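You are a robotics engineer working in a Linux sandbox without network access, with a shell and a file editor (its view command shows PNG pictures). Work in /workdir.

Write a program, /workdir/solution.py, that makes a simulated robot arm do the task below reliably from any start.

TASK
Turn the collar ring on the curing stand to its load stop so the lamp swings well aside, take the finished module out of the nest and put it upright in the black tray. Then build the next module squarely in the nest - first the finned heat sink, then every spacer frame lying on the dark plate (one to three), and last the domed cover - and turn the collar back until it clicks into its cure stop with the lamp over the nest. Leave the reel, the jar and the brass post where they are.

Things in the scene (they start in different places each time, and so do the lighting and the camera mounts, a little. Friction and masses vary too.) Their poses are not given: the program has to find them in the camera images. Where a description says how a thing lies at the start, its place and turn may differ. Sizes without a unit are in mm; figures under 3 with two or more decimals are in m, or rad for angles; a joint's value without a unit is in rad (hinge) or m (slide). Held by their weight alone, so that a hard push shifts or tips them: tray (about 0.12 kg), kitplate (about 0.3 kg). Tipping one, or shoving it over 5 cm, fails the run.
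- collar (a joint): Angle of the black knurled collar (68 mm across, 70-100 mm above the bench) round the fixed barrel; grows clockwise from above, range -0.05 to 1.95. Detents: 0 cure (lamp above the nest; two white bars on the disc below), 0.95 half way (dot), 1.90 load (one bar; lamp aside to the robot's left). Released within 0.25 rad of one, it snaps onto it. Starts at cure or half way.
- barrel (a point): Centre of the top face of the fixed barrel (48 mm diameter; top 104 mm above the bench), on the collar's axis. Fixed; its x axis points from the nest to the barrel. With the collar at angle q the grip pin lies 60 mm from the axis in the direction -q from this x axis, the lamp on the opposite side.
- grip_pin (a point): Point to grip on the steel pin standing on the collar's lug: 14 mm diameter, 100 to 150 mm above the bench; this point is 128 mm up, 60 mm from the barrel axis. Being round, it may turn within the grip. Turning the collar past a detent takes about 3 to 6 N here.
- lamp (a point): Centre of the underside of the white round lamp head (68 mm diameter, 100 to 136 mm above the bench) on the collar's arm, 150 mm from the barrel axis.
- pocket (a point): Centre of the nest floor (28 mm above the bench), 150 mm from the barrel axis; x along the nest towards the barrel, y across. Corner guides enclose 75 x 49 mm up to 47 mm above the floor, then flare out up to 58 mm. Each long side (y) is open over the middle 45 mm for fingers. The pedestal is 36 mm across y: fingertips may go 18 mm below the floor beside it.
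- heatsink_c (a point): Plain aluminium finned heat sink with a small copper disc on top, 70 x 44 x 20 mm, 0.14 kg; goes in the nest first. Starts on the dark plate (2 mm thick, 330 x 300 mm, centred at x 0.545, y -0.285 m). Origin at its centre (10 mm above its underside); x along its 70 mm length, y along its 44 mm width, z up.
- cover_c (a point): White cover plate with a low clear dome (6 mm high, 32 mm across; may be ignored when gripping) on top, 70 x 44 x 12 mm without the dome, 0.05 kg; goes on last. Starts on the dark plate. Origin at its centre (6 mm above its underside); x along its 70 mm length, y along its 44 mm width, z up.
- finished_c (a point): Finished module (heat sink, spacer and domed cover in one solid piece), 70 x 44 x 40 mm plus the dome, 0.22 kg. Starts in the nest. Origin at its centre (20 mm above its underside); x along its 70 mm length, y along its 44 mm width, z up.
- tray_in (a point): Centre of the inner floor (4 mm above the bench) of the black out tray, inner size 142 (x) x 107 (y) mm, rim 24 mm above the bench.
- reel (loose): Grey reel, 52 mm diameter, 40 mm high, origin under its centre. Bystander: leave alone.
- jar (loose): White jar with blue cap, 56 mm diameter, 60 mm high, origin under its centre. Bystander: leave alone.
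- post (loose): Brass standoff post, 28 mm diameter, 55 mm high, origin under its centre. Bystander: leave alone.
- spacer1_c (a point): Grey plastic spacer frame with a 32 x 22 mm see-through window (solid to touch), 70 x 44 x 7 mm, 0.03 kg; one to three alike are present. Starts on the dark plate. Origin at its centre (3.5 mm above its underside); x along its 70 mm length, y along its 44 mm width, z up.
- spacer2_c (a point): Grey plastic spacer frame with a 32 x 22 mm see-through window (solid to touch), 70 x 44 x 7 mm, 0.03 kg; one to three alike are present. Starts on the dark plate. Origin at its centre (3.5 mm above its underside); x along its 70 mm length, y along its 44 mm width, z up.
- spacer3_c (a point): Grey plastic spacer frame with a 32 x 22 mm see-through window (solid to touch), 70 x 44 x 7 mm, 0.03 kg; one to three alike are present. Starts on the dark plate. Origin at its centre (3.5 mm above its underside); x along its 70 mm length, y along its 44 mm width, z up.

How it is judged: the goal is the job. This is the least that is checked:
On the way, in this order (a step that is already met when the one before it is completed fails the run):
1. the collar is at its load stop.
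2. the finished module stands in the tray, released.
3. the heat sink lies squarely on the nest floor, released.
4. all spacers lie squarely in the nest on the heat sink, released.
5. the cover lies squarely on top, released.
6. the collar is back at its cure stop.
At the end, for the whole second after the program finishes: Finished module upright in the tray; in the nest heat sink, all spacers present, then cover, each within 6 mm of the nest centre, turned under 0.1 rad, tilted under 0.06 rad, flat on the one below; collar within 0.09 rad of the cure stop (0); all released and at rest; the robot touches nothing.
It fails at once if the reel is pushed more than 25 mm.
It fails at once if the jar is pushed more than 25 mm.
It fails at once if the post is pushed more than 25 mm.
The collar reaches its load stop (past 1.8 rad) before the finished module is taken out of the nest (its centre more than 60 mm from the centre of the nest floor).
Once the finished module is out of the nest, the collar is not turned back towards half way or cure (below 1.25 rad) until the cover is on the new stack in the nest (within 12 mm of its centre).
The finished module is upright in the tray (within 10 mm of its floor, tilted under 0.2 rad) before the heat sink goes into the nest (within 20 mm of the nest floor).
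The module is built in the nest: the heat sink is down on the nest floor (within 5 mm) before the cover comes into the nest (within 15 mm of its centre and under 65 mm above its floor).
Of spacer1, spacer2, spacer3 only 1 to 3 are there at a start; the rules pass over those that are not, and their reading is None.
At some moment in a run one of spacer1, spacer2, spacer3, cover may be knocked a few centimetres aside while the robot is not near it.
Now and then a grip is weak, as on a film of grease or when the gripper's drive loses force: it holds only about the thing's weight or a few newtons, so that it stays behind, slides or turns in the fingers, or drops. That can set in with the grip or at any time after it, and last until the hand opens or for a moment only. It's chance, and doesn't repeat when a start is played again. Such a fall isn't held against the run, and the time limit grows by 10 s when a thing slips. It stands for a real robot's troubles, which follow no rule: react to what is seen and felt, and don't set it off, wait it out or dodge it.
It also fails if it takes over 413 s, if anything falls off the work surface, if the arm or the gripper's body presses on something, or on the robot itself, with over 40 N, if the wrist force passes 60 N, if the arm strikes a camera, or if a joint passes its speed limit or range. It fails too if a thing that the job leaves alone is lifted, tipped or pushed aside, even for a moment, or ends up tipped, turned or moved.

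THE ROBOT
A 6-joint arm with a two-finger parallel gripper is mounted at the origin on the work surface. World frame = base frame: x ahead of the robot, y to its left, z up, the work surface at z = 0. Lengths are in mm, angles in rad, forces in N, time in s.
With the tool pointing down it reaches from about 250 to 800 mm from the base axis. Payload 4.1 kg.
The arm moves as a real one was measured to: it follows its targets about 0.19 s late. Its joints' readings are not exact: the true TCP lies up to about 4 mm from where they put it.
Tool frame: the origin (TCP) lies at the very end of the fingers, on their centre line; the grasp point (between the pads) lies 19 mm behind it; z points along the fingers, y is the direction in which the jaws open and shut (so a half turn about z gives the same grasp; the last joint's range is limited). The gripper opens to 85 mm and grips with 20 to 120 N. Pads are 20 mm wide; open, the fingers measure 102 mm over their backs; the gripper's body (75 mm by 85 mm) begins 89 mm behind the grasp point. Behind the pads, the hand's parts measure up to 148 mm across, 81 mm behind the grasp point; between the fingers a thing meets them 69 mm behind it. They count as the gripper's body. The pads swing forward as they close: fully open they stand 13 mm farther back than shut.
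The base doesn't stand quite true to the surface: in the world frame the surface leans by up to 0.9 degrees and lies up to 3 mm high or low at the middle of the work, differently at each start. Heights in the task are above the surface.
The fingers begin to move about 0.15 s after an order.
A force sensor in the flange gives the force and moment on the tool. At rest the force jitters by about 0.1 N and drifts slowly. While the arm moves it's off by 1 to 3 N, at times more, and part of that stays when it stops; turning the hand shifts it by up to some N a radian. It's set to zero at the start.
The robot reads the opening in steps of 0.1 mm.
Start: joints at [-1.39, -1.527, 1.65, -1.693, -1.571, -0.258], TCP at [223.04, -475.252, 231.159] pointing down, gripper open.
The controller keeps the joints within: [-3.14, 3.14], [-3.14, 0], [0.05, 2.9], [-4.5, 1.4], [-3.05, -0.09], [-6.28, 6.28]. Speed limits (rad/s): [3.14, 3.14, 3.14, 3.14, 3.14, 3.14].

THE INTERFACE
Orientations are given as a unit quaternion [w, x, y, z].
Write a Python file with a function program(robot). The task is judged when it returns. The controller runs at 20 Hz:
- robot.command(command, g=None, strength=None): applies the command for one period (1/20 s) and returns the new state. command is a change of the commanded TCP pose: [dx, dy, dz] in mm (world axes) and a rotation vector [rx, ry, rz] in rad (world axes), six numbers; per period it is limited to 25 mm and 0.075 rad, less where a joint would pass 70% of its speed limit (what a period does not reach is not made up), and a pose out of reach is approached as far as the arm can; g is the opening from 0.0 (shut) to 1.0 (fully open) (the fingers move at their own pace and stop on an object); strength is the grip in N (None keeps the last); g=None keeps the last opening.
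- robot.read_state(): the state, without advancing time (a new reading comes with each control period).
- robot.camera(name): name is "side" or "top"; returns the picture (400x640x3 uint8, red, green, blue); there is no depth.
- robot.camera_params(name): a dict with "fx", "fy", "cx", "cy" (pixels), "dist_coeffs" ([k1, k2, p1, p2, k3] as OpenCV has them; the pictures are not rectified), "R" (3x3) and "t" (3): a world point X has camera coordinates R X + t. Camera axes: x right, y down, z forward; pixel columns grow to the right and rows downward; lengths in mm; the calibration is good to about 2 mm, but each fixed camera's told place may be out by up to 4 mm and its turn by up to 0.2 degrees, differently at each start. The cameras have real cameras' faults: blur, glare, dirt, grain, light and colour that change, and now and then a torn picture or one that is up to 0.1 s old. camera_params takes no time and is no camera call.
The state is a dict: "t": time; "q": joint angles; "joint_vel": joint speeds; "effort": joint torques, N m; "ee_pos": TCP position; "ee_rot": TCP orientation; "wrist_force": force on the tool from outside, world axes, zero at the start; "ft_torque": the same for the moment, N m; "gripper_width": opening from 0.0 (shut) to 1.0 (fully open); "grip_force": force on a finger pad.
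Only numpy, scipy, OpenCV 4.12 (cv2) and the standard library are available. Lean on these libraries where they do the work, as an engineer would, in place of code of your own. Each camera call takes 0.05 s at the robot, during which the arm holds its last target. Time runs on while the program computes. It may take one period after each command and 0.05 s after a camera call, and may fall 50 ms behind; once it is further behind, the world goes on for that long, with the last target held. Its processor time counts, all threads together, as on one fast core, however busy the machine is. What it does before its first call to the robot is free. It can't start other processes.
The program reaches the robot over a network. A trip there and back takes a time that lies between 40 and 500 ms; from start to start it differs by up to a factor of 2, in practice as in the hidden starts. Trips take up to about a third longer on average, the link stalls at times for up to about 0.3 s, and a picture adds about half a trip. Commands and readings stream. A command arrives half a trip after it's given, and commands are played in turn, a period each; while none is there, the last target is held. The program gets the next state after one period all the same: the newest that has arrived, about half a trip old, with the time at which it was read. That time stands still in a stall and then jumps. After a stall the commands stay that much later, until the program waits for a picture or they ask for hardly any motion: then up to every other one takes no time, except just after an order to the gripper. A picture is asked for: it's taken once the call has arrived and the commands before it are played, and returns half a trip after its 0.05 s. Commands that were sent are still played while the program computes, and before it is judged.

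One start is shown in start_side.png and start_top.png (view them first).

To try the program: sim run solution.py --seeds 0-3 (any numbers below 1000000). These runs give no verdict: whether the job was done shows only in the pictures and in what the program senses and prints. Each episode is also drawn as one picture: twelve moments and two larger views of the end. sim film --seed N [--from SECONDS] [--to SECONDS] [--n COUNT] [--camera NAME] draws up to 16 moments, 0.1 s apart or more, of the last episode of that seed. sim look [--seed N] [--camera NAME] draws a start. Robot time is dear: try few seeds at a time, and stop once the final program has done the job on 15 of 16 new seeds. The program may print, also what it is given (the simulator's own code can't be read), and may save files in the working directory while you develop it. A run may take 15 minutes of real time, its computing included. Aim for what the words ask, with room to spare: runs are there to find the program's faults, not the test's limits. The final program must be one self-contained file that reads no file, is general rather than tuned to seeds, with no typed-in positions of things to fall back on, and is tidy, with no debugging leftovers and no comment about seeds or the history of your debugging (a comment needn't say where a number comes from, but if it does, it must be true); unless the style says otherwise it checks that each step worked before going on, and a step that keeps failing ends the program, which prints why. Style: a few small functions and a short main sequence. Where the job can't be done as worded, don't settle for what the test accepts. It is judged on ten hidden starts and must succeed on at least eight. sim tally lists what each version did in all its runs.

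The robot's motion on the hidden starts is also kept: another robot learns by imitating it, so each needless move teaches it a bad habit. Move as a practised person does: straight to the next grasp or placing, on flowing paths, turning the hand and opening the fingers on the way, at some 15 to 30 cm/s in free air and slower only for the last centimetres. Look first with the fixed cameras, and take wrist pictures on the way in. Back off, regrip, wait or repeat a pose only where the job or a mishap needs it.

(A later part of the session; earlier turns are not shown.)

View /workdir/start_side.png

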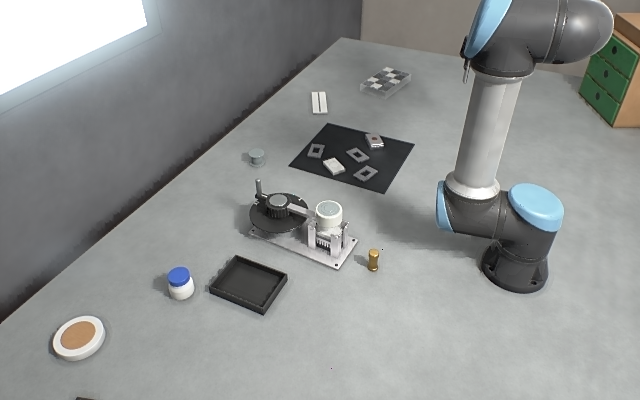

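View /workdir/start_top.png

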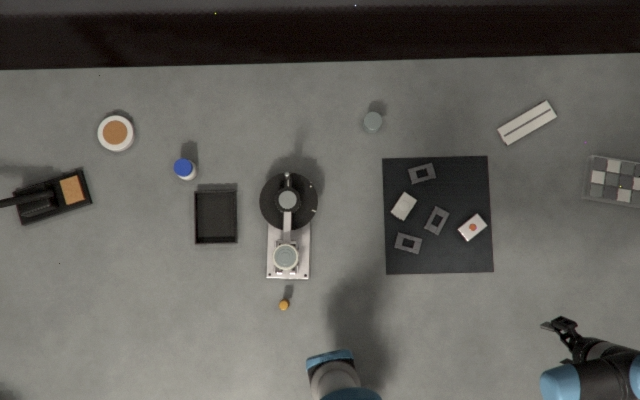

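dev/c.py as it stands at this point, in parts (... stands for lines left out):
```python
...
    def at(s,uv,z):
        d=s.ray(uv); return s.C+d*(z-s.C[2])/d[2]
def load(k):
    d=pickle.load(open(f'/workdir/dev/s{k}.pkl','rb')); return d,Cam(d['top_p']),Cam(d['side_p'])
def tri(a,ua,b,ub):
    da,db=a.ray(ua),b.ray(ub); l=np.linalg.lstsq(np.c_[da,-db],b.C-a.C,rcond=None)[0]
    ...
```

```bash
cd /workdir; cat > solution.py <<'E'
"""Curing stand: swap the finished module for a new stack and swing the lamp back over it.

The two fixed cameras find everything by fitting edge models.  Things have poses (x, y, yaw) and
the hand has poses (x, y, z, yaw), all in the bench frame, where the work surface is z = 0.
Sightings of the blue cap on the wrist, and touches, tie the arm to that frame.  Lengths are in mm.
"""
from collections import deque, namedtuple
from dataclasses import dataclass, field

import cv2
import numpy as np
from scipy import fft
from scipy.optimize import least_squares
from scipy.spatial import ConvexHull
from scipy.spatial.transform import Rotation

cv2.setNumThreads(1)

# The things.
LENGTH, WIDTH = 70.0, 44.0
HEIGHT = {"module": 40.0, "heat sink": 20.0, "spacer": 7.0, "cover": 12.0}
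PLATE_SIZE, PLATE_TOP = np.array([330.0, 300.0]), 2.0
TRAY_SIZE, TRAY_FLOOR, TRAY_RIM = np.array([142.0, 107.0]), 4.0, 24.0
NEST_RADIUS, NEST_FLOOR, NEST_FLARE, NEST_TOP = 150.0, 28.0, 75.0, 86.0
PIN_RADIUS, PIN_TOP = 60.0, 150.0
CURE, LOAD = 0.0, 1.90
WORK_AREA = (200.0, 860.0, -520.0, 560.0)  # x and y limits of the searched part of the bench

# The hand and its motion.
PERIOD = 0.05
TRAVEL_SPEED, VERTICAL_SPEED, FINE_SPEED = 280.0, 160.0, 50.0
TURN_RATE, ACCELERATION, CORNER = 1.2, 700.0, 25.0
MARGIN = 12.0  # room kept round obstacles on the way
LEAD = 1.6  # deepest push into a surface before the touch is reported; the arm gives 10-20 N/mm
STRENGTH, OPENING = 20.0, 58.0
TIP_HEIGHT = {"module": 14.0, "heat sink": 7.0, "spacer": 0.7, "cover": 3.0}  # above the underside
TRIES = 5


class Mishap(Exception):
    """A step went wrong in a way that may be put right."""


class Failure(Exception):
    """The job cannot go on."""


def wrap(angle, period=np.pi):
    return (angle + period / 2) % period - period / 2


def heading(angle):
    return np.array([np.cos(angle), np.sin(angle)])


def turn(angle):
    c, s = np.cos(angle), np.sin(angle)
    return np.array([[c, -s, 0.0], [s, c, 0.0], [0.0, 0.0, 1.0]])


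def distance(a, b):
    return np.hypot(a[0] - b[0], a[1] - b[1])


def around(pose, radius):
    return pose[0] - radius, pose[0] + radius, pose[1] - radius, pose[1] + radius


def within(pose, centre, size):
    return np.all(np.abs((pose[:2] - centre[:2]) @ turn(centre[2])[:2, :2]) <= np.divide(size, 2))


# ------------------------------------------------------------------------------- edge models
# A model is an array [n, 2, 3]: points on the edges of a thing, and the edge's direction there.

def line(a, b, z, step=5.0):
    a, b = np.array([*a, z], float), np.array([*b, z], float)
    length = np.linalg.norm(b - a)
    points = np.linspace(a, b, max(int(length / step), 2) + 2)[1:-1]
    return np.stack([points, np.broadcast_to((b - a) / length, points.shape)], 1)


def rectangle(length, width, z, step=4.0):
    corners = np.array([[1, 1], [-1, 1], [-1, -1], [1, -1]]) * [length / 2, width / 2]
    return np.vstack([line(corners[i - 1], corners[i], z, step) for i in range(4)])


def circle(radius, z, centre=(0.0, 0.0), step=5.0):
    a = np.linspace(0, 2 * np.pi, max(int(np.pi * radius / step), 4) * 2, endpoint=False)
    c, s = heading(a)
    return np.stack([np.c_[centre[0] + radius * c, centre[1] + radius * s, z + 0 * a],
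                     np.c_[-s, c, 0 * a]], 1)


def placed(model, pose, z=0.0):
    out = model @ turn(pose[2]).T
    out[:, 0] += [pose[0], pose[1], z]
    return out


BARREL = circle(24, 104, step=4)
DISC = circle(79.5, 62, step=10)
BASE = np.vstack([line((-209, -59), (-209, 59), 8)]
                 + [line((-209, y), (-70, y), 8, step=8) for y in (-59, 59)]
                 + [circle(4, 10, (-200, y)) for y in (-50, 50)])
STAND = np.vstack([BARREL, DISC, BASE])
LAMP = np.vstack([circle(r, 136, (-NEST_RADIUS, 0)) for r in (34, 28)])
PLATE = rectangle(*PLATE_SIZE, PLATE_TOP, step=12)
TRAY = rectangle(*TRAY_SIZE + 6, TRAY_RIM, step=5)
OUTLINE = {kind: rectangle(LENGTH, WIDTH, top) for kind, top in HEIGHT.items()}
WINDOW = rectangle(32, 22, HEIGHT["spacer"])
FACE = {**OUTLINE, "spacer": np.vstack([OUTLINE["spacer"], WINDOW]),
        "heat sink": np.vstack([OUTLINE["heat sink"], circle(9.5, HEIGHT["heat sink"])])}
HALF_TURN = np.arange(0, np.pi, np.pi / 30)


def cap_outline(camera, tcp, bearing):
    """Outline of the wrist's blue cap, which sits on the tool axis and has a slanted skirt."""
    a = np.linspace(0, 2 * np.pi, 72, endpoint=False)
    rings = [(23.9, 0 * a), (33.2, 4.0 + 0 * a), (37.1, 13.2 + 0 * a), (38.3, 33.7 + 17.4 * np.cos(a))]
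    points = tcp + np.vstack([np.c_[r * heading(a + bearing).T, 367.0 - depth] for r, depth in rings])
    outward = heading(a[::2])
    rim = points[(camera.project(points) @ outward).argmax(0)]
    return np.stack([rim, np.c_[-outward[1], outward[0], 0 * a[::2]] @ camera.R], 1)


# ----------------------------------------------------------------------------------- cameras

class Camera:
    """A pinhole camera with radial distortion; R and t map points into it."""

    def __init__(self, params, R=None, t=None):
        self.params = params
        self.R = np.array(params["R"]) if R is None else R
        self.t = np.array(params["t"]) if t is None else t

    def project(self, points):
        p = self.params
        c = points @ self.R.T + self.t
        u = c[..., :2] / c[..., 2:]
        r2 = (u * u).sum(-1, keepdims=True)
        k1, k2, _, _, k3 = p["dist_coeffs"]
        return u * (1 + r2 * (k1 + r2 * (k2 + r2 * k3))) * [p["fx"], p["fy"]] + [p["cx"], p["cy"]]

    def project_edges(self, model):
        """Pixel positions and unit normals of a model's edge points."""
        uv = self.project(model[..., 0, :])
        along = self.project(model[..., 0, :] + model[..., 1, :]) - uv
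        along /= np.linalg.norm(along, axis=-1, keepdims=True)
        return uv, along[..., ::-1] * [1, -1]

    def moved(self, rotvec, shift):
        R = self.R @ Rotation.from_rotvec(rotvec).as_matrix()
        return Camera(self.params, R, R @ (self.R.T @ self.t - shift))

    def in_frame(self, R, origin):
        return Camera(self.params, self.R @ R, self.t + self.R @ origin)


def sample(image, uv):
    flat = np.asarray(uv, np.float32).reshape(-1, uv.shape[-2], 2)
    out = cv2.remap(image, flat, None, cv2.INTER_LINEAR, borderMode=cv2.BORDER_REPLICATE)
    return out.reshape(uv.shape[:-1] + image.shape[2:])


def pixel_shifts(reach):
    return np.mgrid[-reach:reach + 0.1:0.5, -reach:reach + 0.1:0.5].reshape(2, -1).T[:, None]


class View:
    """One picture, with the gradient of a mix of its colours scaled so that its grain is about 1."""

    def __init__(self, camera, image, mix=(1 / 3, 1 / 3, 1 / 3)):
        self.camera, self.colour = camera, image.astype(np.float32)
        grey = cv2.GaussianBlur(cv2.transform(self.colour, np.array([mix])), (0, 0), 0.6)
        gradient = np.dstack([cv2.Scharr(grey, -1, 1, 0), cv2.Scharr(grey, -1, 0, 1)])
        grain = 2.5 * np.median(np.linalg.norm(gradient[::5, ::5], axis=2)) + 20
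        self.gradient = gradient / np.float32(grain)

    def support(self, model, shift=0.0):
        """How well the picture shows the model's edges: 1 fully, 0 not at all."""
        uv, n = self.camera.project_edges(model)
        g = sample(self.gradient, uv + shift)
        across, along = (g * n).sum(-1), g[..., 0] * n[..., 1] - g[..., 1] * n[..., 0]
        return ((across ** 2 - along ** 2) / (across ** 2 + along ** 2 + 1)).mean(-1)

    def edges_near(self, model, reach, roam=0):
        """Place, normal and weight of the strongest edge within reach of each model point.

        The whole model is first slid by up to roam pixels to where it fits best.
        """
        uv, n = self.camera.project_edges(model)
        if roam:
            shifts = pixel_shifts(roam)
            uv = uv + shifts[self.support(model, shifts).argmax()]
        steps = np.arange(-reach, reach + 0.01, 0.25)
        g = sample(self.gradient, uv[:, None] + steps[:, None] * n[:, None])
        across = np.abs((g * n[:, None]).sum(-1))
        best = (across * np.exp(-0.5 * (steps / reach) ** 2)).argmax(1)
        across *= np.abs(steps - steps[best, None]) <= 1.0
        peak = across.max(1)
        mass = np.maximum(across - 0.6 * peak[:, None], 0) + 1e-9
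        offset = (mass * steps).sum(1) / mass.sum(1)
        weight = peak ** 2 / ((g[np.arange(len(uv)), best] ** 2).sum(-1).clip(peak ** 2) + 1)
        return uv + offset[:, None] * n, n, weight * (np.abs(offset) < reach - 0.3)

    def level_pixels(self, xs, ys, z):
        return self.camera.project(np.stack(np.broadcast_arrays(xs[:, None], ys, z), -1))

    def edge_field(self, xs, ys, z):
        """Edges on a level plane as doubled angles, so that light-on-dark equals dark-on-light."""
        uv = self.level_pixels(xs, ys, z)
        g = sample(self.gradient, uv)
        gx, gy = ((g * np.gradient(uv, axis=k)).sum(-1) for k in (0, 1))
        strength = (g * g).sum(-1)
        return (gx + 1j * gy) ** 2 / (gx * gx + gy * gy + 1e-9) * strength / (strength + 1)

    def patch(self, pose, z, xs, ys):
        """Median colour of a level patch, given by offsets from a pose."""
        points = np.array([[x, y, 0.0] for x in xs for y in ys]) @ turn(pose[2]).T + [*pose[:2], z]
        return np.median(sample(self.colour, self.camera.project(points)), 0) + 10


def search(views, models, area, yaws, count=1, z=0.0, pitch=2.0):
    """The best poses, 40 mm apart or more, of a thing made of one or more level models."""
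    margin = int(max(np.linalg.norm(m[:, 0, :2], axis=1).max() for m in models) / pitch) + 2
    size = [int((hi - lo) / pitch) + 1 for lo, hi in (area[:2], area[2:])]
    xs, ys = (lo + (np.arange(fft.next_fast_len(n + 2 * margin)) - margin) * pitch
              for lo, n in zip(area[::2], size))
    spectra = [fft.fft2(sum(v.edge_field(xs, ys, z + m[0, 0, 2]) for v in views).astype(np.complex64))
               for m in models]
    maps = []
    for yaw in yaws:
        total = 0
        for model, spectrum in zip(models, spectra):
            m = placed(model, (0, 0, yaw))
            template = np.zeros_like(spectrum)
            np.add.at(template, tuple(np.round(m[:, 0, :2] / pitch).astype(int).T + margin),
                      -(m[:, 1, 0] + 1j * m[:, 1, 1]) ** 2 / len(m))
            total = total + spectrum * fft.fft2(template).conj()
        maps.append(fft.ifft2(total).real[:size[0], :size[1]])
    score, best_yaw = np.max(maps, 0), np.argmax(maps, 0)
    poses = []
    for _ in range(count):
        i, j = np.unravel_index(score.argmax(), score.shape)
        poses.append(np.array([area[0] + i * pitch, area[2] + j * pitch, yaws[best_yaw[i, j]]]))
        cv2.circle(score, (int(j), int(i)), int(40 / pitch), -9, -1)
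    return poses


def edge_errors(camera, model, edges):
    uv, normal, weight = edges
    return ((camera.project(model[:, 0]) - uv) * normal).sum(1) * weight


def fit(views, model_in, start, spread, roam=0):
    """Sub-pixel fit of the numbers p for which model_in(view, p) lies on the pictures' edges."""
    def errors(u):
        p = start + u * spread
        pixels = np.concatenate([edge_errors(v.camera, model_in(v, p), e) for v, e in zip(views, edges)])
        return np.r_[0.4 * np.arcsinh(pixels / 0.2), u]

    u = np.zeros(len(start))
    for reach, roam in ((2.0, roam), (1.5, 0)):
        edges = [v.edges_near(model_in(v, start + u * spread), reach, roam) for v in views]
        u = least_squares(errors, u, method="lm", ftol=1e-3, max_nfev=40).x
    return start + u * spread


def refine(views, model, pose, z=0.0):
    return fit(views, lambda _, p: placed(model, p, z), pose, np.array([10, 10, 0.3]))


# ------------------------------------------------------------------------ finding the things

def best_turn(views, model, centre, angles):
    """The angle about the centre at which the model fits best, and its support there."""
    turned = np.array([placed(model, (*centre[:2], a)) for a in angles])
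    support = np.mean([v.support(turned) for v in views], 0)
    return angles[support.argmax()], support.max()


def find_stand(top):
    found = []
    for pose in search([top], [BARREL, DISC], WORK_AREA, [0.0], count=2):
        pose[2], support = best_turn([top], BASE, pose, np.arange(-np.pi, np.pi, 0.012))
        found.append((support + top.support(placed(BARREL, pose)), pose))
    return refine([top], STAND, max(found, key=lambda f: f[0])[1])


def find_collar(views, stand):
    return stand[2] - best_turn(views, LAMP, stand, stand[2] - np.arange(-0.1, 2.0, 0.007))[0]


def find_rectangle(views, model, yaws):
    return refine(views, model, search(views, [model], WORK_AREA, yaws, pitch=3.5)[0])


def align_cameras(views, stand, plate):
    """Fit both cameras' small errors and the bench's lean to the stand and the plate.

    Leaves the views' cameras in the bench frame; returns that frame and the two poses in it.
    """
    told = [v.camera for v in views]
    middle = np.array([*(stand[:2] + plate[:2]) / 2, 0.0])
    spread = np.array(([0.0015] * 3 + [2.0] * 3) * 2 + [0.008, 0.008, 2.0] + [20.0, 20.0, 0.1] * 2)

    def unpack(u):
        p = u * spread
        lean = Rotation.from_rotvec([p[12], p[13], 0]).as_matrix()
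        origin = middle - lean @ middle + [0, 0, p[14]]
        cameras = [c.moved(e[:3], e[3:]).in_frame(lean, origin) for c, e in zip(told, (p[:6], p[6:12]))]
        poses = stand + p[15:18], plate + p[18:]
        return cameras, (lean, origin), poses, [placed(STAND, poses[0]), placed(PLATE, poses[1])]

    def errors(u):
        cameras, _, _, models = unpack(u)
        pixels = np.concatenate([edge_errors(c, m, e) for c, pair in zip(cameras, edges)
                                 for m, e in zip(models, pair)])
        return np.r_[0.4 * np.arcsinh(pixels / 0.2), u]

    u = np.zeros(len(spread))
    for reach, roam in ((2.0, 8), (1.5, 0), (1.5, 0)):
        edges = [[v.edges_near(m, reach, roam) for m in unpack(u)[3]] for v in views]
        u = least_squares(errors, u, method="lm", ftol=1e-3, max_nfev=150).x
        cameras, frame, poses, _ = unpack(u)
        for view, camera in zip(views, cameras):
            view.camera = camera
    return frame, *poses


def find_bystanders(views, taken):
    """Rims of the post and the jar, told by their colours, and of the reel, told by its size."""
    xs, ys = np.arange(*WORK_AREA[:2], 4.0), np.arange(*WORK_AREA[2:], 4.0)
    colour = cv2.blur(sample(views[0].colour, views[0].level_pixels(xs, ys, 55.0)), (6, 6)) + 10
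    warmth = np.log(colour[..., 0] / colour[..., 2])
    rims = []
    for score, radius, top in ((warmth, 18, 55), (-warmth, 36, 60)):
        spots = (np.array([xs[k // len(ys)], ys[k % len(ys)]]) for k in np.argsort(-score, axis=None))
        rims.append(circle(radius, top, next(s for s in spots if not taken(s))))
    reels = search(views, [circle(26, 40, step=3)], WORK_AREA, [0.0], count=12, pitch=2.5)
    reels = [r for r in reels if not taken(r) and all(distance(r, m[:, 0].mean(0)) > 50 for m in rims)]
    return rims + [circle(28, 40, r) for r in reels[:1]]


@dataclass(eq=False)
class Part:
    kind: str
    pose: np.ndarray
    z: float  # height of its underside
    seen: dict = field(default_factory=dict)  # its support in each camera when it was last found

    def model(self):
        return placed(FACE[self.kind], self.pose, self.z)


def kind_at(views, pose, top):
    """The kind of part with this top face: by its copper disc, its window, or neither."""
    middle = np.array([v.patch(pose, top, (-4, 0, 4), (-4, 0, 4)) for v in views])
    ends = np.array([v.patch(pose, top, (-28, -23, 23, 28), (-14, 0, 14)) for v in views])
    contrast = np.log(middle / ends)
    if np.max(contrast[:, 0] - contrast[:, 2]) > 0.17:
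        return "heat sink"
    window = max(v.support(placed(WINDOW, pose, top - HEIGHT["spacer"])) for v in views)
    return "spacer" if window > 0.55 and np.abs(contrast.mean(1)).max() > 0.1 else "cover"


def candidates(views, kind, area, z, count):
    """Parts of a kind that the named views show lying at height z in the area, the surest first."""
    pictures, found = list(views.values()), []
    for pose in search(pictures, [FACE[kind]], area, HALF_TURN, count, z):
        if max(v.support(placed(FACE[kind], pose, z)) for v in pictures) < 0.45:
            continue
        part = Part(kind, refine(pictures[:1], FACE[kind], pose, z), z)
        part.pose = refine(pictures, FACE[kind], part.pose, z)
        part.seen = {name: v.support(part.model()) for name, v in views.items()}
        supports = list(part.seen.values())
        looks_like = kind_at([v for name, v in views.items() if part.seen[name] >= min(0.6, max(supports))],
                             part.pose, z + HEIGHT[kind])
        if (max(supports) > 0.72 or min(supports) > 0.6) and looks_like == kind.replace("module", "cover"):
            found.append(part)
    return sorted(found, key=lambda p: -sum(p.seen.values()))


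def find_kit(views, plate):
    found = [part for kind in ("heat sink", "spacer", "cover")
             for part in candidates(views, kind, around(plate, 160), PLATE_TOP, count=5)]
    kit = []
    for part in sorted(found, key=lambda p: -sum(p.seen.values())):
        if all(distance(part.pose, other.pose) > 40 for other in kit):
            kit.append(part)
    return kit


# ----------------------------------------------------------------------------------- the arm

def pad_setback(width):
    """How far the fingertips stand behind the TCP at an opening; they swing on 57 mm links."""
    return 57.0 - np.sqrt(57.0 ** 2 - (width / 2 - 5) ** 2)


def timed_path(poses, speeds):
    """One hand pose per period along the waypoints, with rounded corners and smooth speed."""
    scale = np.array([1, 1, 1, 80.0])
    corners = np.array(poses) * scale
    pieces, limits, last = [corners[:1]], [[0.0]], corners[0]
    for before, corner, after, speed in zip(corners, corners[1:], [*corners[2:], corners[-1]], speeds):
        lengths = np.linalg.norm([before - corner, after - corner], axis=1) + 1e-9
        radius = min(CORNER, *lengths / 2)
        enter, leave = corner + np.array([before - corner, after - corner]) * radius / lengths[:, None]
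        u = np.linspace(0, 1, int(2 * radius) + 2)[:, None]
        pieces += [np.linspace(last, enter, int(lengths[0]) + 4),
                   (1 - u) ** 2 * enter + 2 * u * (1 - u) * corner + u * u * leave]
        limits.append(np.full(len(pieces[-2]) + len(u), speed))
        last = leave
    points, speed = np.vstack(pieces), np.concatenate(limits)
    keep = np.r_[True, np.linalg.norm(np.diff(points, axis=0), axis=1) > 1e-4]
    points, speed = points[keep], speed[keep]
    if len(points) < 3:
        return np.array(poses[-1:])
    lengths = np.linalg.norm(np.diff(points, axis=0), axis=1)
    direction = np.diff(points, axis=0) / lengths[:, None]
    bend = np.linalg.norm(np.diff(direction, axis=0), axis=1) * 2 / (lengths[1:] + lengths[:-1])
    speed[1:-1] = np.minimum(speed[1:-1], np.sqrt(1.5 * ACCELERATION / (bend + 1e-9)))
    speed[1:] = np.minimum(speed[1:], TURN_RATE * scale[3] / (np.abs(direction[:, 3]) + 1e-9))
    speed[-1] = 0.0
    gain = 2 * ACCELERATION * np.r_[0, np.cumsum(lengths)]
    square = np.minimum.accumulate(speed ** 2 - gain) + gain
    speed = np.sqrt(np.maximum(np.minimum.accumulate((square + gain)[::-1])[::-1] - gain, 0))
    times = np.r_[0, np.cumsum(2 * lengths / (speed[1:] + speed[:-1]))]
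    ticks = np.linspace(0, times[-1], int(np.ceil(times[-1] / PERIOD)) + 1)[1:]
    return np.stack([np.interp(ticks, times, column) for column in points.T], 1) / scale


class Offsets:
    """How far beyond a bench point the arm must be sent: a Kalman-filtered plane for each axis."""

    def __init__(self):
        self.mean = np.zeros((3, 3))
        self.covariance = [np.diag([4.0, 1.2, 1.2]) ** 2 for _ in range(3)]

    @staticmethod
    def terms(point):
        return np.array([1.0, (point[0] - 500) / 300, point[1] / 300])

    def at(self, point):
        return np.r_[self.mean @ self.terms(point), 0.0]

    def doubt(self, point):
        """How far the surface may be from where it is expected at a point."""
        h = self.terms(point)
        return 1.5 + 2 * np.sqrt(h @ self.covariance[2] @ h)

    def learn(self, axis, point, error, noise):
        h, P = self.terms(point), self.covariance[axis]
        variance = h @ P @ h + noise ** 2
        if error ** 2 < 16 * variance:
            self.mean[axis] += P @ h * error / variance
            self.covariance[axis] = P - np.outer(P @ h, P @ h) / variance


class Arm:
    """Streams poses with the tool square to the bench, watching the wrist force and the grip."""

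    def __init__(self, robot, frame):
        self.robot, (self.lean, self.origin) = robot, frame
        self.offsets = Offsets()
        self.position = np.array(robot.read_state()["ee_pos"])
        self.rotation = Rotation.from_quat(robot.read_state()["ee_rot"], scalar_first=True).as_matrix()
        self.sent = np.r_[self.tcp, np.arctan2(self.rotation[1, 0], self.rotation[0, 0])]
        self.held_width = None
        self.loads = deque([self.load], maxlen=8)

    @property
    def pose(self):
        """Where the hand was last sent."""
        return self.sent - self.offsets.at(self.sent)

    @property
    def tcp(self):
        """Where the hand was last measured."""
        point = self.lean.T @ (self.robot.read_state()["ee_pos"] - self.origin)
        return point - self.offsets.at(point)[:3]

    @property
    def width(self):
        return 85.0 * self.robot.read_state()["gripper_width"]

    @property
    def load(self):
        """Force on the fingertips; sideways it is read from the moment, which drifts less."""
        state = self.robot.read_state()
        return np.array([-state["ft_torque"][1] / 0.27, state["ft_torque"][0] / 0.27, state["wrist_force"][2]])

    def step(self, pose, opening=None):
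        self.sent = pose + self.offsets.at(pose)
        position = self.lean @ self.sent[:3] + self.origin
        rotation = self.lean @ turn(pose[3]) @ np.diag([1.0, -1.0, -1.0])
        change = np.r_[position - self.position, Rotation.from_matrix(rotation @ self.rotation.T).as_rotvec()]
        self.robot.command(change, None if opening is None else opening / 85.0, STRENGTH)
        self.position, self.rotation = position, rotation
        self.loads.append(self.load)
        if self.held_width and self.width < self.held_width - 8:
            self.held_width = None
            raise Mishap("it slipped out of the fingers")

    def wait(self, seconds, opening=None):
        for _ in range(round(seconds / PERIOD)):
            self.step(self.pose, opening)

    def move(self, poses, speeds, opening=None, limit=20.0):
        """Pass through the poses, setting the opening on the way; give way to too much force."""
        path = timed_path([self.pose, *poses], speeds)
        for i, pose in enumerate(path):
            self.step(pose, opening if i >= len(path) // 2 else None)
            if np.linalg.norm(self.load) > limit:
                self.move([np.r_[self.tcp + [0, 0, 2], pose[3]]], [TRAVEL_SPEED], limit=np.inf)
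                self.wait(0.6)
                raise Mishap("the hand met something on its way")

    def lower(self, end, gates, seat, speed=FINE_SPEED):
        """Go down to the height end; returns the height at which the hand was stopped, or None.

        Readings come late, so the hand is sent at most LEAD below a gate (a height at which it
        might touch) until it is known to have passed it, and below the last gate it creeps.
        A touch below the height seat ends the move.  Above it the hand yields sideways and
        keeps up a light push, until that gets it no further.
        """
        pose, rest, stuck_at, stuck_for = self.pose, np.median(self.loads, 0), np.inf, 0
        while True:
            tcp, push = self.tcp, self.load - rest
            touching = push[2] > 5.0
            stuck_at, stuck_for = (stuck_at, stuck_for + 1) if touching and tcp[2] > stuck_at - 0.4 else (tcp[2], 0)
            if touching and (tcp[2] < seat or stuck_for * PERIOD > 1.2):
                self.step(np.r_[pose[:2], tcp[2], pose[3]])
                return tcp[2] + 0.2
            if not touching and (pose[2] <= end and end >= min(gates) - LEAD or tcp[2] < end + 0.4):
                return None
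            if np.hypot(*push[:2]) > 3.0:
                pose[:2] += 0.3 * (tcp[:2] + push[:2] / 12 - pose[:2])
            ahead = [] if touching else [g for g in gates if g < tcp[2]]
            deepest = max(max(ahead, default=tcp[2]) - LEAD, end)
            pose[2] = np.clip(deepest, pose[2] - speed * PERIOD, pose[2] + (5.0 if touching else 0.0))
            self.step(pose)

    def grip(self, width):
        """Shut on a thing of this width, and check that it is there and firmly held."""
        for _ in range(40):
            self.step(self.pose, width - 14)
            if self.robot.read_state()["grip_force"] > 0.6 * STRENGTH or self.width < width - 8:
                break
        self.wait(0.1)
        if not width - 6 < self.width < width + 2:
            raise Mishap(f"the fingers shut to {self.width:.0f} mm, not {width:.0f}")
        self.held_width = width

    def release(self, opening):
        self.held_width = None
        self.step(self.pose, opening)

    def sight_cap(self, views):
        """Learn the arm's offset from where the named views show the cap on its wrist."""
        tcp, bearing = self.tcp, self.robot.read_state()["q"][0]
        blue = [View(v.camera, v.colour, mix=(-2, 0, 2)) for v in views.values()]
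        outlines = {v: cap_outline(v.camera, tcp, bearing) for v in blue}

        def outline(view, shift):
            return placed(outlines[view], (*shift[:2], 0.0), shift[2])
        shift = fit(blue, outline, np.zeros(3), np.array([10, 10, 10 if len(blue) > 1 else 0]), roam=6)
        if min(v.support(outline(v, shift)) for v in blue) > 0.5:
            for axis, noise in enumerate((0.7, 0.7, 1.3)[:len(blue) + 1]):
                self.offsets.learn(axis, tcp, -shift[axis], noise)


# ------------------------------------------------------------------------- room for the hand
# Obstacles are points (x, y, top).  The hand is a stack of boxes (underside above the TCP,
# half size along the pads, half size across them), each reaching up from its underside.

Hold = namedtuple("Hold", "shift turn width drop")  # where a part sits in the hand; drop is below the TCP


def hand_boxes(opening, hold=None):
    half = opening / 2
    boxes = [(pad_setback(opening), 12, half + 9), (28, 14, half + 16), (42, 20, half + 28), (62, 20, 72), (85, 40, 74)]
    if hold:
        boxes.append((-hold.drop, (LENGTH + WIDTH - hold.width) / 2 + abs(hold.shift), hold.width / 2))
    return np.array(boxes)


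def gaps(pose, boxes, obstacles):
    """Level distance from each box to each obstacle."""
    local = np.abs((obstacles[:, :2] - pose[:2]) @ turn(pose[3])[:2, :2])
    return np.hypot(*(np.maximum(local[:, k] - boxes[:, k + 1, None], 0) for k in (0, 1)))


def clearance(pose, boxes, obstacles):
    in_the_way = obstacles[:, 2] > pose[2] + boxes[:, :1] - 0.5
    return gaps(pose, boxes, obstacles).min(where=in_the_way, initial=99.0)


def free_height(pose, boxes, obstacles):
    tops = obstacles[:, 2] - boxes[:, :1]
    return MARGIN + tops.max(where=gaps(pose, boxes, obstacles) < MARGIN, initial=PLATE_TOP - boxes[:, 0].min())


def route(start, goal, boxes, obstacles):
    """Waypoints and speeds: straight up till free, an arch over what is in the way, straight down."""
    share = np.linspace(0, 1, int(distance(start, goal) / 8 + abs(goal[3] - start[3]) / 0.15) + 3)
    poses = start + share[:, None] * (goal - start)
    z = np.array([free_height(p, boxes, obstacles) for p in poses])
    z[[0, -1]] = [max(end[2], free + 16 * (end[2] < free)) for end, free in ((start, z[0]), (goal, z[-1]))]
    hull = ConvexHull(np.vstack([np.c_[share, z], [[0, -99], [1, -99]]])).vertices
    poses[:, 2] = z
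    arch = poses[np.sort(hull[hull < len(z)])]
    waypoints = zip([*arch, goal], [VERTICAL_SPEED] + [TRAVEL_SPEED] * (len(arch) - 1) + [VERTICAL_SPEED])
    before = [start, *arch]
    return zip(*[(p, v) for (p, v), b in zip(waypoints, before) if p is goal or np.abs(p - b).max() > 0.01])


# ---------------------------------------------------------------------------------- the cell

class Cell:
    """The arm, the cameras and what is known of the things on the bench."""

    def __init__(self, robot):
        self.robot = robot
        for _ in range(TRIES):
            self.cameras = {name: Camera(robot.camera_params(name)) for name in ("top", "side")}
            trouble = self.find_everything(self.look())
            if not trouble:
                return
        raise Failure(trouble)

    def look(self, *names):
        return {name: View(self.cameras[name], self.robot.camera(name)) for name in names or self.cameras}

    def find_everything(self, views):
        """Find all the things; returns what could not be made out, if anything."""
        top, side = both = list(views.values())
        plate = find_rectangle([top], PLATE, np.arange(-0.15, 0.16, 0.03))
        frame, self.stand, self.plate = align_cameras(both, find_stand(top), plate)
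        self.cameras = {name: view.camera for name, view in views.items()}
        self.tray = find_rectangle(both, TRAY, np.arange(-np.pi / 2, np.pi / 2, 0.08))
        for name, model, pose in (("stand", STAND, self.stand), ("plate", PLATE, self.plate), ("tray", TRAY, self.tray)):
            if min(v.support(placed(model, pose)) for v in both) < 0.35:
                return f"the {name} cannot be made out"
        self.loose = find_kit(views, self.plate)
        kinds = [part.kind for part in self.loose]
        if kinds.count("heat sink") != 1 or kinds.count("cover") != 1 or not 1 <= kinds.count("spacer") <= 3:
            return f"the plate seems to hold {kinds}"
        self.collar = find_collar(both, self.stand)
        self.nest = np.r_[self.stand[:2] - NEST_RADIUS * heading(self.stand[2]), self.stand[2]]
        self.module, self.seat = Part("module", self.nest, NEST_FLOOR), NEST_FLOOR
        self.bystanders = find_bystanders(both, lambda spot: (
            within(spot, self.plate, PLATE_SIZE + 20) or within(spot, self.tray, TRAY_SIZE + 20)
            or within(spot, self.nest, (130, 130)) or distance(spot, self.stand) < 95))
        self.arm = Arm(self.robot, frame)
        return None

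    def obstacles(self, without=None):
        stand = [circle(r, 62) for r in (80, 60)] + [circle(35, 104), placed(rectangle(268, 118, 9), (-75, 0, 0))]
        collar = [circle(8, PIN_TOP, (PIN_RADIUS, 0)), circle(13, 102, (PIN_RADIUS, 0)), LAMP,
                  line((-116, 0), (0, 0), 130)]
        models = ([placed(m, self.stand) for m in stand] + self.bystanders
                  + [placed(m, self.stand - [0, 0, self.collar]) for m in collar]
                  + [placed(rectangle(92, 66, NEST_TOP), self.nest), placed(TRAY, self.tray),
                     placed(rectangle(*TRAY_SIZE, TRAY_RIM), self.tray)]
                  + [p.model() for p in (self.module, *self.loose) if p is not without])
        return np.vstack(models)[:, 0]

    def go(self, goal, opening=None, hold=None, carried=None):
        boxes = hand_boxes(max(opening or 0, self.arm.width), hold)
        self.arm.move(*route(self.arm.pose, goal, boxes, self.obstacles(carried)), opening)

    def nearest_yaw(self, yaw):
        """Of the two hand turns that give a grasp, the nearer one that keeps the wrist in range."""
        yaw = self.arm.pose[3] + wrap(yaw - self.arm.pose[3])
        return yaw + np.pi * (int(yaw < -4.8) - int(yaw > 3.0))

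    def holding_pose(self, hold, pose, z):
        """The hand pose that puts a held part at a pose, with its underside at height z."""
        yaw = self.nearest_yaw(pose[2] + hold.turn)
        return np.r_[pose[:2] - hold.shift * heading(yaw), z + hold.drop, yaw]

    def next_part(self, kind):
        return min((p for p in self.loose if p.kind == kind), key=lambda p: distance(p.pose, self.nest), default=None)

    def is_other(self, found, part):
        """Whether a sighting is of some other known thing than this part."""
        others = [p for p in (self.module, *self.loose) if p is not part]
        return any(distance(found.pose, p.pose) < 25 and abs(found.z - p.z) < 5 or
                   distance(found.pose, p.pose) < 8 and abs(wrap(found.pose[2] - p.pose[2])) < 0.1 for p in others)

    def still_there(self, part, views):
        return any(v.support(part.model()) > max(0.72 * part.seen.get(name, 0.9), 0.25) for name, v in views.items())

    def track(self, part, views):
        """Follow a part if it has been knocked aside; returns whether it is seen."""
        if self.still_there(part, views):
            return True
        for found in candidates(views, part.kind, around(part.pose, 80), part.z, count=3):
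            if not self.is_other(found, part):
                part.pose, part.seen = found.pose, found.seen
                return True
        return False

    def locate(self, part, views):
        """Search the whole bench for a part, at any height; returns whether it was found."""
        def score(p):
            return sum(p.seen.values())
        found = []
        for z in (1.0, 8.0, 16.0, 62.0, NEST_TOP, 74.0, 50.0, 38.0, 26.0):
            found += [p for p in candidates(views, part.kind, WORK_AREA, z, count=7)
                      if not self.is_other(p, part) and distance(p.pose, self.nest) > 5]
            if any(score(p) > 1.6 for p in found):
                break
        if found:
            best = max(found, key=score)
            *pose, z = fit(views.values(), lambda _, p: placed(FACE[part.kind], p, p[3]),
                           np.r_[best.pose, best.z], np.array([10, 10, 0.3, 10]))
            level = (PLATE_TOP if within(best.pose, self.plate, PLATE_SIZE) else
                     TRAY_FLOOR if within(best.pose, self.tray, TRAY_SIZE) else 0.0)
            part.pose, part.z = np.array(pose), level if z < level + 3 else z
            part.seen = {name: v.support(part.model()) for name, v in views.items()}
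        return bool(found)

    def seen_in_nest(self, kind, views):
        z, top = NEST_FLOOR if kind == "module" else self.seat, views["top"]
        pose = refine([top], FACE[kind], search([top], [FACE[kind]], around(self.nest, 4),
                                                self.nest[2] + np.arange(-0.08, 0.1, 0.04), z=z)[0], z)
        return (distance(pose, self.nest) < 4.5 and top.support(placed(FACE[kind], pose, z)) > 0.5
                and kind_at([top], pose, z + HEIGHT[kind]) == kind.replace("module", "cover"))

    def stands_in_tray(self, part):
        corners = placed(OUTLINE[part.kind], part.pose)[:, 0]
        return part.z == TRAY_FLOOR and all(within(c, self.tray, TRAY_SIZE + 4) for c in corners)


# --------------------------------------------------------------------------------- the steps

def turn_collar(cell, stop):
    """Lead the pin round between the fingers, with enough play for it to click into the stop."""
    arm, cage = cell.arm, 20.0
    for _ in range(TRIES):
        start = cell.collar
        yaw = cell.nearest_yaw(cell.stand[2] - start)
        end = stop - 0.04 * np.sign(stop - start)
        arc = [np.r_[cell.stand[:2] + PIN_RADIUS * heading(cell.stand[2] - q), PIN_TOP - 30, yaw - q + start]
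               for q in np.linspace(start, end, 24)]
        try:
            cell.go(arc[0], OPENING)
            arm.wait(0.3, cage)
            arm.move(arc[1:], [TRAVEL_SPEED] * len(arc), limit=25.0)
            arm.wait(0.2)
        except Mishap as mishap:
            print(f"collar: {mishap}")
        arm.release(OPENING)
        views = cell.look()
        cell.collar = find_collar(views.values(), cell.stand)
        if abs(cell.collar - stop) < 0.07:
            return arm.sight_cap(views)
        print(f"collar: it stands at {cell.collar:.2f} rad, not {stop:.2f}")
    raise Failure("the collar does not reach its stop")


def plan_grasp(cell, part):
    """Hand pose, opening, hold and clearance: across the middle if there is room, else as can be."""
    obstacles, plans = cell.obstacles(part), []
    options = ([(0, 0.0, OPENING)] + [(s, 0.0, 52.0) for s in (0, 6, -6)] + [(0, np.pi / 2, 82.0)]
               + [(s, 0.0, 52.0) for s in (15, -15, 24, -24)])
    for tip in (TIP_HEIGHT[part.kind], max(TIP_HEIGHT[part.kind], HEIGHT[part.kind] - 12)):
        for shift, quarter, opening in options:
            width = LENGTH if quarter else WIDTH
            hold = Hold(shift, quarter, width, tip - pad_setback(width - 2))
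            pose = cell.holding_pose(hold, part.pose, part.z)
            plans.append((pose, opening, hold, clearance(pose - [0, 0, 2, 0], hand_boxes(opening), obstacles)))
    return max(plans, key=lambda plan: min(plan[3], 5.0))


def take_from_nest(cell):
    arm, hold = cell.arm, Hold(0, 0.0, WIDTH, TIP_HEIGHT["module"] - pad_setback(WIDTH - 2))
    cell.go(cell.holding_pose(hold, cell.nest, NEST_FLOOR), OPENING + 8)
    arm.wait(0.2)
    arm.grip(WIDTH)
    return hold


def approach(cell, part, check):
    """Bring the open hand above a part, checking on the way in that it is still there."""
    for _ in range(TRIES):
        pose, opening, hold, room = plan_grasp(cell, part)
        cell.go(np.r_[pose[:2], part.z + HEIGHT[part.kind] + 26, pose[3]], opening)
        if not check:
            return pose, opening, hold, room
        views, before = cell.look("side"), part.pose
        if part.kind == "heat sink":
            views = {**cell.look("top"), **views}
            cell.arm.sight_cap({"top": views["top"]})
        if not cell.track(part, views):
            break
        if part.pose is before:
            return pose, opening, hold, room
    raise Mishap("it is not where it was")


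def pick(cell, part, check):
    """Grip a part; thin ones are gripped just above where the fingertips touch down."""
    if part.pose is cell.nest:
        return take_from_nest(cell)
    arm = cell.arm
    pose, opening, hold, room = approach(cell, part, check)
    ground, doubt = part.z - pad_setback(opening), arm.offsets.doubt(pose)
    on_plate, by_touch = part.z == PLATE_TOP, TIP_HEIGHT[part.kind] < 2
    gate = ground + doubt + (0 if on_plate and room >= 3 else 8)
    arm.move([np.r_[pose[:2], max(pose[2], gate), pose[3]]], [VERTICAL_SPEED / 2])
    touch = arm.lower(ground - doubt - 3 if by_touch else pose[2], [gate], seat=np.inf)
    if touch is None and by_touch or touch is not None and touch > ground + HEIGHT[part.kind] - 1 + doubt:
        raise Mishap("the fingertips did not come down beside it")
    if touch is not None:
        pose[2] = touch + pad_setback(opening) - pad_setback(hold.width - 2) + TIP_HEIGHT["spacer"]
        arm.move([np.r_[arm.pose[:2], pose[2:]]], [FINE_SPEED], limit=np.inf)
        if on_plate:
            arm.offsets.learn(2, pose, touch - ground, 0.4)
        hold = hold._replace(drop=TIP_HEIGHT["spacer"] - pad_setback(hold.width - 2))
    else:
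        arm.wait(0.15)
    arm.grip(hold.width)
    return hold


def set_down(cell, part, hold, pose, z, rim=None):
    """Carry a part to a pose and lower it till it touches; returns how far above z that was.

    The hand makes sure of the part before the fingertips pass the height its top would have
    if it had fallen onto the rim or onto its place.
    """
    arm, goal = cell.arm, cell.holding_pose(hold, pose, z)
    doubt = arm.offsets.doubt(goal)
    gates = [level + HEIGHT[part.kind] - pad_setback(hold.width - 14) for level in (rim or z, z)] + [goal[2] + doubt]
    cell.go(np.r_[goal[:2], max(gates) - LEAD, goal[3]], hold=hold, carried=part)
    touch = arm.lower(goal[2] - doubt - 1, gates, seat=goal[2] + doubt)
    part.pose, part.z = pose.copy(), z
    return -np.inf if touch is None else touch - goal[2]


def tray_spot(cell, hold):
    """The place in the tray, as near its middle as may be, where the hand clears lamp and rim."""
    obstacles, boxes = cell.obstacles(cell.module), hand_boxes(hold.width + 14, hold)
    spots = [(cell.tray + turn(cell.tray[2]) @ [x, y, a], np.hypot(x, y) / 20 + 2 * abs(a))
             for x in range(-28, 29, 7) for y in range(-14, 15, 7) for a in (0, -0.4, 0.4, np.pi / 2)]

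    def merit(spot):
        return min(clearance(cell.holding_pose(hold, spot[0], TRAY_FLOOR - 4), boxes, obstacles), 14) - spot[1]
    return max(spots, key=merit)[0]


def put_in_tray(cell, part, hold):
    error = set_down(cell, part, hold, tray_spot(cell, hold), TRAY_FLOOR)
    cell.arm.release(hold.width + 14)
    cell.arm.wait(0.2)
    if abs(error) > 5:
        raise Mishap("it did not touch down on the tray's floor as expected")


def put_aside(cell, part, hold):
    """Lay a held part on the nearest free place of the plate, to be gripped afresh."""
    obstacles, here = cell.obstacles(part), cell.arm.pose
    spots = [cell.plate[:2] + [x, y] for x in range(-120, 121, 15) for y in range(-105, 106, 15)]
    spot = max(spots, key=lambda s: min(np.hypot(*(obstacles[:, :2] - s).T).min(), 75) - distance(s, here) / 30)
    set_down(cell, part, hold, np.r_[spot, here[3] - hold.turn], PLATE_TOP)
    cell.arm.release(hold.width + 14)
    cell.arm.wait(0.2)


def put_in_nest(cell, part, hold):
    arm = cell.arm
    if hold.turn or abs(hold.shift) > 6:
        put_aside(cell, part, hold)
        raise Mishap("it was hemmed in and had to be moved")
    error = set_down(cell, part, hold, cell.nest, cell.seat, rim=NEST_TOP)
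    if cell.seat + error > NEST_FLARE + 2:
        put_aside(cell, part, hold)
        raise Mishap("it caught on the nest's guides")
    arm.release(OPENING)
    views = cell.look("top")
    for other in cell.loose:
        if other is not part:
            cell.track(other, views)
    if abs(error) > arm.offsets.doubt(cell.nest) + 1:
        raise Mishap("it did not touch down on the stack as expected")
    if part.kind == "spacer":
        arm.offsets.learn(2, cell.nest, error, 0.6)


def recover(cell, part):
    """Swing the arm out of the cameras' way and find the part again; True if it is in place."""
    arm = cell.arm
    if arm.held_width:
        raise Failure(f"the way is blocked for the {part.kind}")
    arm.release(max(arm.width, OPENING))
    arm.wait(0.2)
    bearing = min(np.arctan2(p[1], p[0]) for p in (part.pose, arm.pose, cell.nest)) - 0.6
    cell.go(np.r_[480 * heading(max(bearing, -1.3)), 180.0, arm.pose[3]])
    for _ in range(3):
        views = cell.look()
        for other in cell.loose:
            if other is not part:
                cell.track(other, views)
        if cell.locate(part, views):
            return part is cell.module and cell.stands_in_tray(part)
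        if cell.seen_in_nest(part.kind, views):
            part.pose, part.z = cell.nest, NEST_FLOOR
            return part is not cell.module
    raise Failure(f"the {part.kind} is nowhere to be seen lying the right way up")


def deliver(cell, part, put):
    """Take a part to its place, finding and gripping it again if that goes wrong."""
    for attempt in range(TRIES):
        try:
            return put(cell, part, pick(cell, part, check=attempt == 0))
        except Mishap as mishap:
            print(f"{part.kind}: {mishap}")
        if recover(cell, part):
            return None
    raise Failure(f"the {part.kind} is not in place after {TRIES} tries")


def program(robot):
    try:
        cell = Cell(robot)
        turn_collar(cell, LOAD)
        deliver(cell, cell.module, put_in_tray)
        for kind in ("heat sink", "spacer", "cover"):
            while part := cell.next_part(kind):
                deliver(cell, part, put_in_nest)
                cell.loose.remove(part)
                cell.seat += HEIGHT[kind]
        turn_collar(cell, CURE)
        cell.arm.move([cell.arm.pose + [0, 0, 60, 0]], [VERTICAL_SPEED])
        cell.arm.wait(0.3)
        print("done")
    except (Failure, Mishap) as why:
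        print(f"stopped: {why}")
E
cat > dev/t5.py <<'E'
import sys,time,pickle; sys.path.insert(0,'/workdir')
from solution import *
np.set_printoptions(precision=2,suppress=True,linewidth=200)
class Fake:
    def __init__(s,d): s.d=d
    def camera(s,n): return s.d[n]
    def camera_params(s,n): return s.d[n+'_p']
    def read_state(s): return dict(ee_pos=np.array([223,-475.,231]),ee_rot=np.array([0,.844,-.536,0]),ft_torque=np.zeros(3),wrist_force=np.zeros(3),gripper_width=1.)
if __name__=='__main__':
  out=[]
  for k in range(16):
    d=pickle.load(open(f'/workdir/dev/s{k}.pkl','rb')); t=time.process_time()
    try: c=Cell(Fake(d))
    except Failure as e: print(k,e); continue
    print(k,'%.2f'%(time.process_time()-t),round(c.collar,2),[(p.kind[:2],np.round(list(p.seen.values()),2).tolist()) for p in c.loose])
    c.collar=LOAD
    print('    ',[(g[1],g[2].shift,round(g[2].turn),round(g[3])) for g in [plan_grasp(c,p) for p in c.loose]], tray_spot(c,Hold(0,0,44,12))-c.tray)
    im=d['top'][:,:,::-1].copy()
    for u in c.cameras['top'].project(c.obstacles()): cv2.circle(im,(int(u[0]+.5),int(u[1]+.5)),0,(0,0,255),-1)
    out.append(im[90:350,120:540])
  while len(out)<16: out.append(out[0]*0)
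  cv2.imwrite('/workdir/dev/o.png',np.vstack([np.hstack(out[i*4:i*4+4]) for i in range(4)]))
E
OMP_NUM_THREADS=1 python3 dev/t5.py
```

View /workdir/dev/o.png

```text
0 1.78 0.97 [('he', [0.98, 0.92]), ('co', [0.97, 0.9]), ('sp', [0.95, 0.86])]
     [(58.0, 0, 0, 99), (58.0, 0, 0, 49), (58.0, 0, 0, 26)] [0. 0. 0.]
1 1.74 0.96 [('co', [0.97, 0.91]), ('sp', [0.96, 0.89]), ('he', [0.97, 0.88]), ('sp', [0.94, 0.86]), ('sp', [0.92, 0.84])]
     [(58.0, 0, 0, 21), (58.0, 0, 0, 28), (58.0, 0, 0, 58), (58.0, 0, 0, 30), (58.0, 0, 0, 24)] [0. 0. 0.]
2 1.29 -0.02 [('co', [0.97, 0.9]), ('sp', [0.94, 0.9]), ('he', [0.96, 0.82]), ('sp', [0.94, 0.42])]
     [(58.0, 0, 0, 33), (58.0, 0, 0, 44), (58.0, 0, 0, 90), (82.0, 0, 2, 40)] [0. 0. 0.]
3 1.35 0.94 [('co', [0.97, 0.92]), ('sp', [0.96, 0.91]), ('sp', [0.96, 0.88]), ('he', [0.96, 0.88])]
     [(58.0, 0, 0, 23), (58.0, 0, 0, 24), (58.0, 0, 0, 32), (58.0, 0, 0, 17)] [0. 0. 0.]
4 1.57 -0.01 [('co', [0.97, 0.88]), ('sp', [0.95, 0.86]), ('sp', [0.94, 0.82]), ('he', [0.97, 0.77]), ('sp', [0.94, 0.71])]
     [(58.0, 0, 0, 20), (58.0, 0, 0, 26), (58.0, 0, 0, 24), (58.0, 0, 0, 99), (58.0, 0, 0, 66)] [0. 0. 0.]
5 1.10 0.96 [('he', [0.97, 0.88]), ('sp', [0.96, 0.87]), ('co', [0.97, 0.79])]
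     [(58.0, 0, 0, 66), (58.0, 0, 0, 70), (58.0, 0, 0, 36)] [0. 0. 0.]
6 1.07 0.97 [('co', [0.95, 0.94]), ('sp', [0.91, 0.92]), ('sp', [0.91, 0.91]), ('he', [0.96, 0.77])]
     [(58.0, 0, 0, 55), (58.0, 0, 0, 33), (58.0, 0, 0, 33), (58.0, 0, 0, 99)] [0. 0. 0.]
7 1.28 0.95 [('he', [0.98, 0.9]), ('sp', [0.97, 0.88]), ('co', [0.97, 0.83])]
     [(58.0, 0, 0, 40), (58.0, 0, 0, 73), (58.0, 0, 0, 74)] [0. 0. 0.]
8 1.39 0.94 [('sp', [0.95, 0.93]), ('co', [0.96, 0.9]), ('sp', [0.95, 0.9]), ('he', [0.96, 0.74])]
     [(58.0, 0, 0, 35), (58.0, 0, 0, 67), (58.0, 0, 0, 40), (58.0, 0, 0, 99)] [0. 0. 0.]
9 1.20 0.94 [('co', [0.96, 0.92]), ('sp', [0.94, 0.91]), ('he', [0.96, 0.87]), ('sp', [0.93, 0.9])]
     [(58.0, 0, 0, 16), (58.0, 0, 0, 19), (58.0, 0, 0, 78), (58.0, 0, 0, 25)] [0. 0. 0.]
10 1.42 0.48 [('co', [0.97, 0.92]), ('sp', [0.93, 0.88]), ('he', [0.97, 0.8])]
     [(58.0, 0, 0, 53), (58.0, 0, 0, 48), (58.0, 0, 0, 52)] [0. 0. 0.]
11 1.14 0.95 [('he', [0.96, 0.91]), ('co', [0.96, 0.88]), ('sp', [0.91, 0.81])]
     [(58.0, 0, 0, 46), (58.0, 0, 0, 33), (82.0, 0, 2, 37)] [0. 0. 0.]
12 1.15 0.95 [('co', [0.97, 0.93]), ('he', [0.98, 0.85]), ('sp', [0.91, 0.62]), ('sp', [0.95, 0.55]), ('sp', [0.93, 0.56])]
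     [(58.0, 0, 0, 14), (58.0, 0, 0, 67), (58.0, 0, 0, 48), (58.0, 0, 0, 31), (58.0, 0, 0, 21)] [0. 0. 0.]
13 1.44 0.96 [('co', [0.97, 0.93]), ('sp', [0.9, 0.91]), ('he', [0.96, 0.82])]
     [(58.0, 0, 0, 71), (58.0, 0, 0, 39), (58.0, 0, 0, 99)] [0. 0. 0.]
14 1.71 -0.02 [('co', [0.97, 0.94]), ('he', [0.97, 0.93]), ('sp', [0.93, 0.86]), ('sp', [0.95, 0.78])]
     [(58.0, 0, 0, 17), (58.0, 0, 0, 99), (58.0, 0, 0, 25), (58.0, 0, 0, 25)] [-20.82   2.77   0.  ]
15 1.49 -0.02 [('co', [0.96, 0.93]), ('he', [0.97, 0.92]), ('sp', [0.51, 0.92])]
     [(58.0, 0, 0, 43), (58.0, 0, 0, 37), (58.0, 0, 0, 48)] [0. 0. 0.]
```

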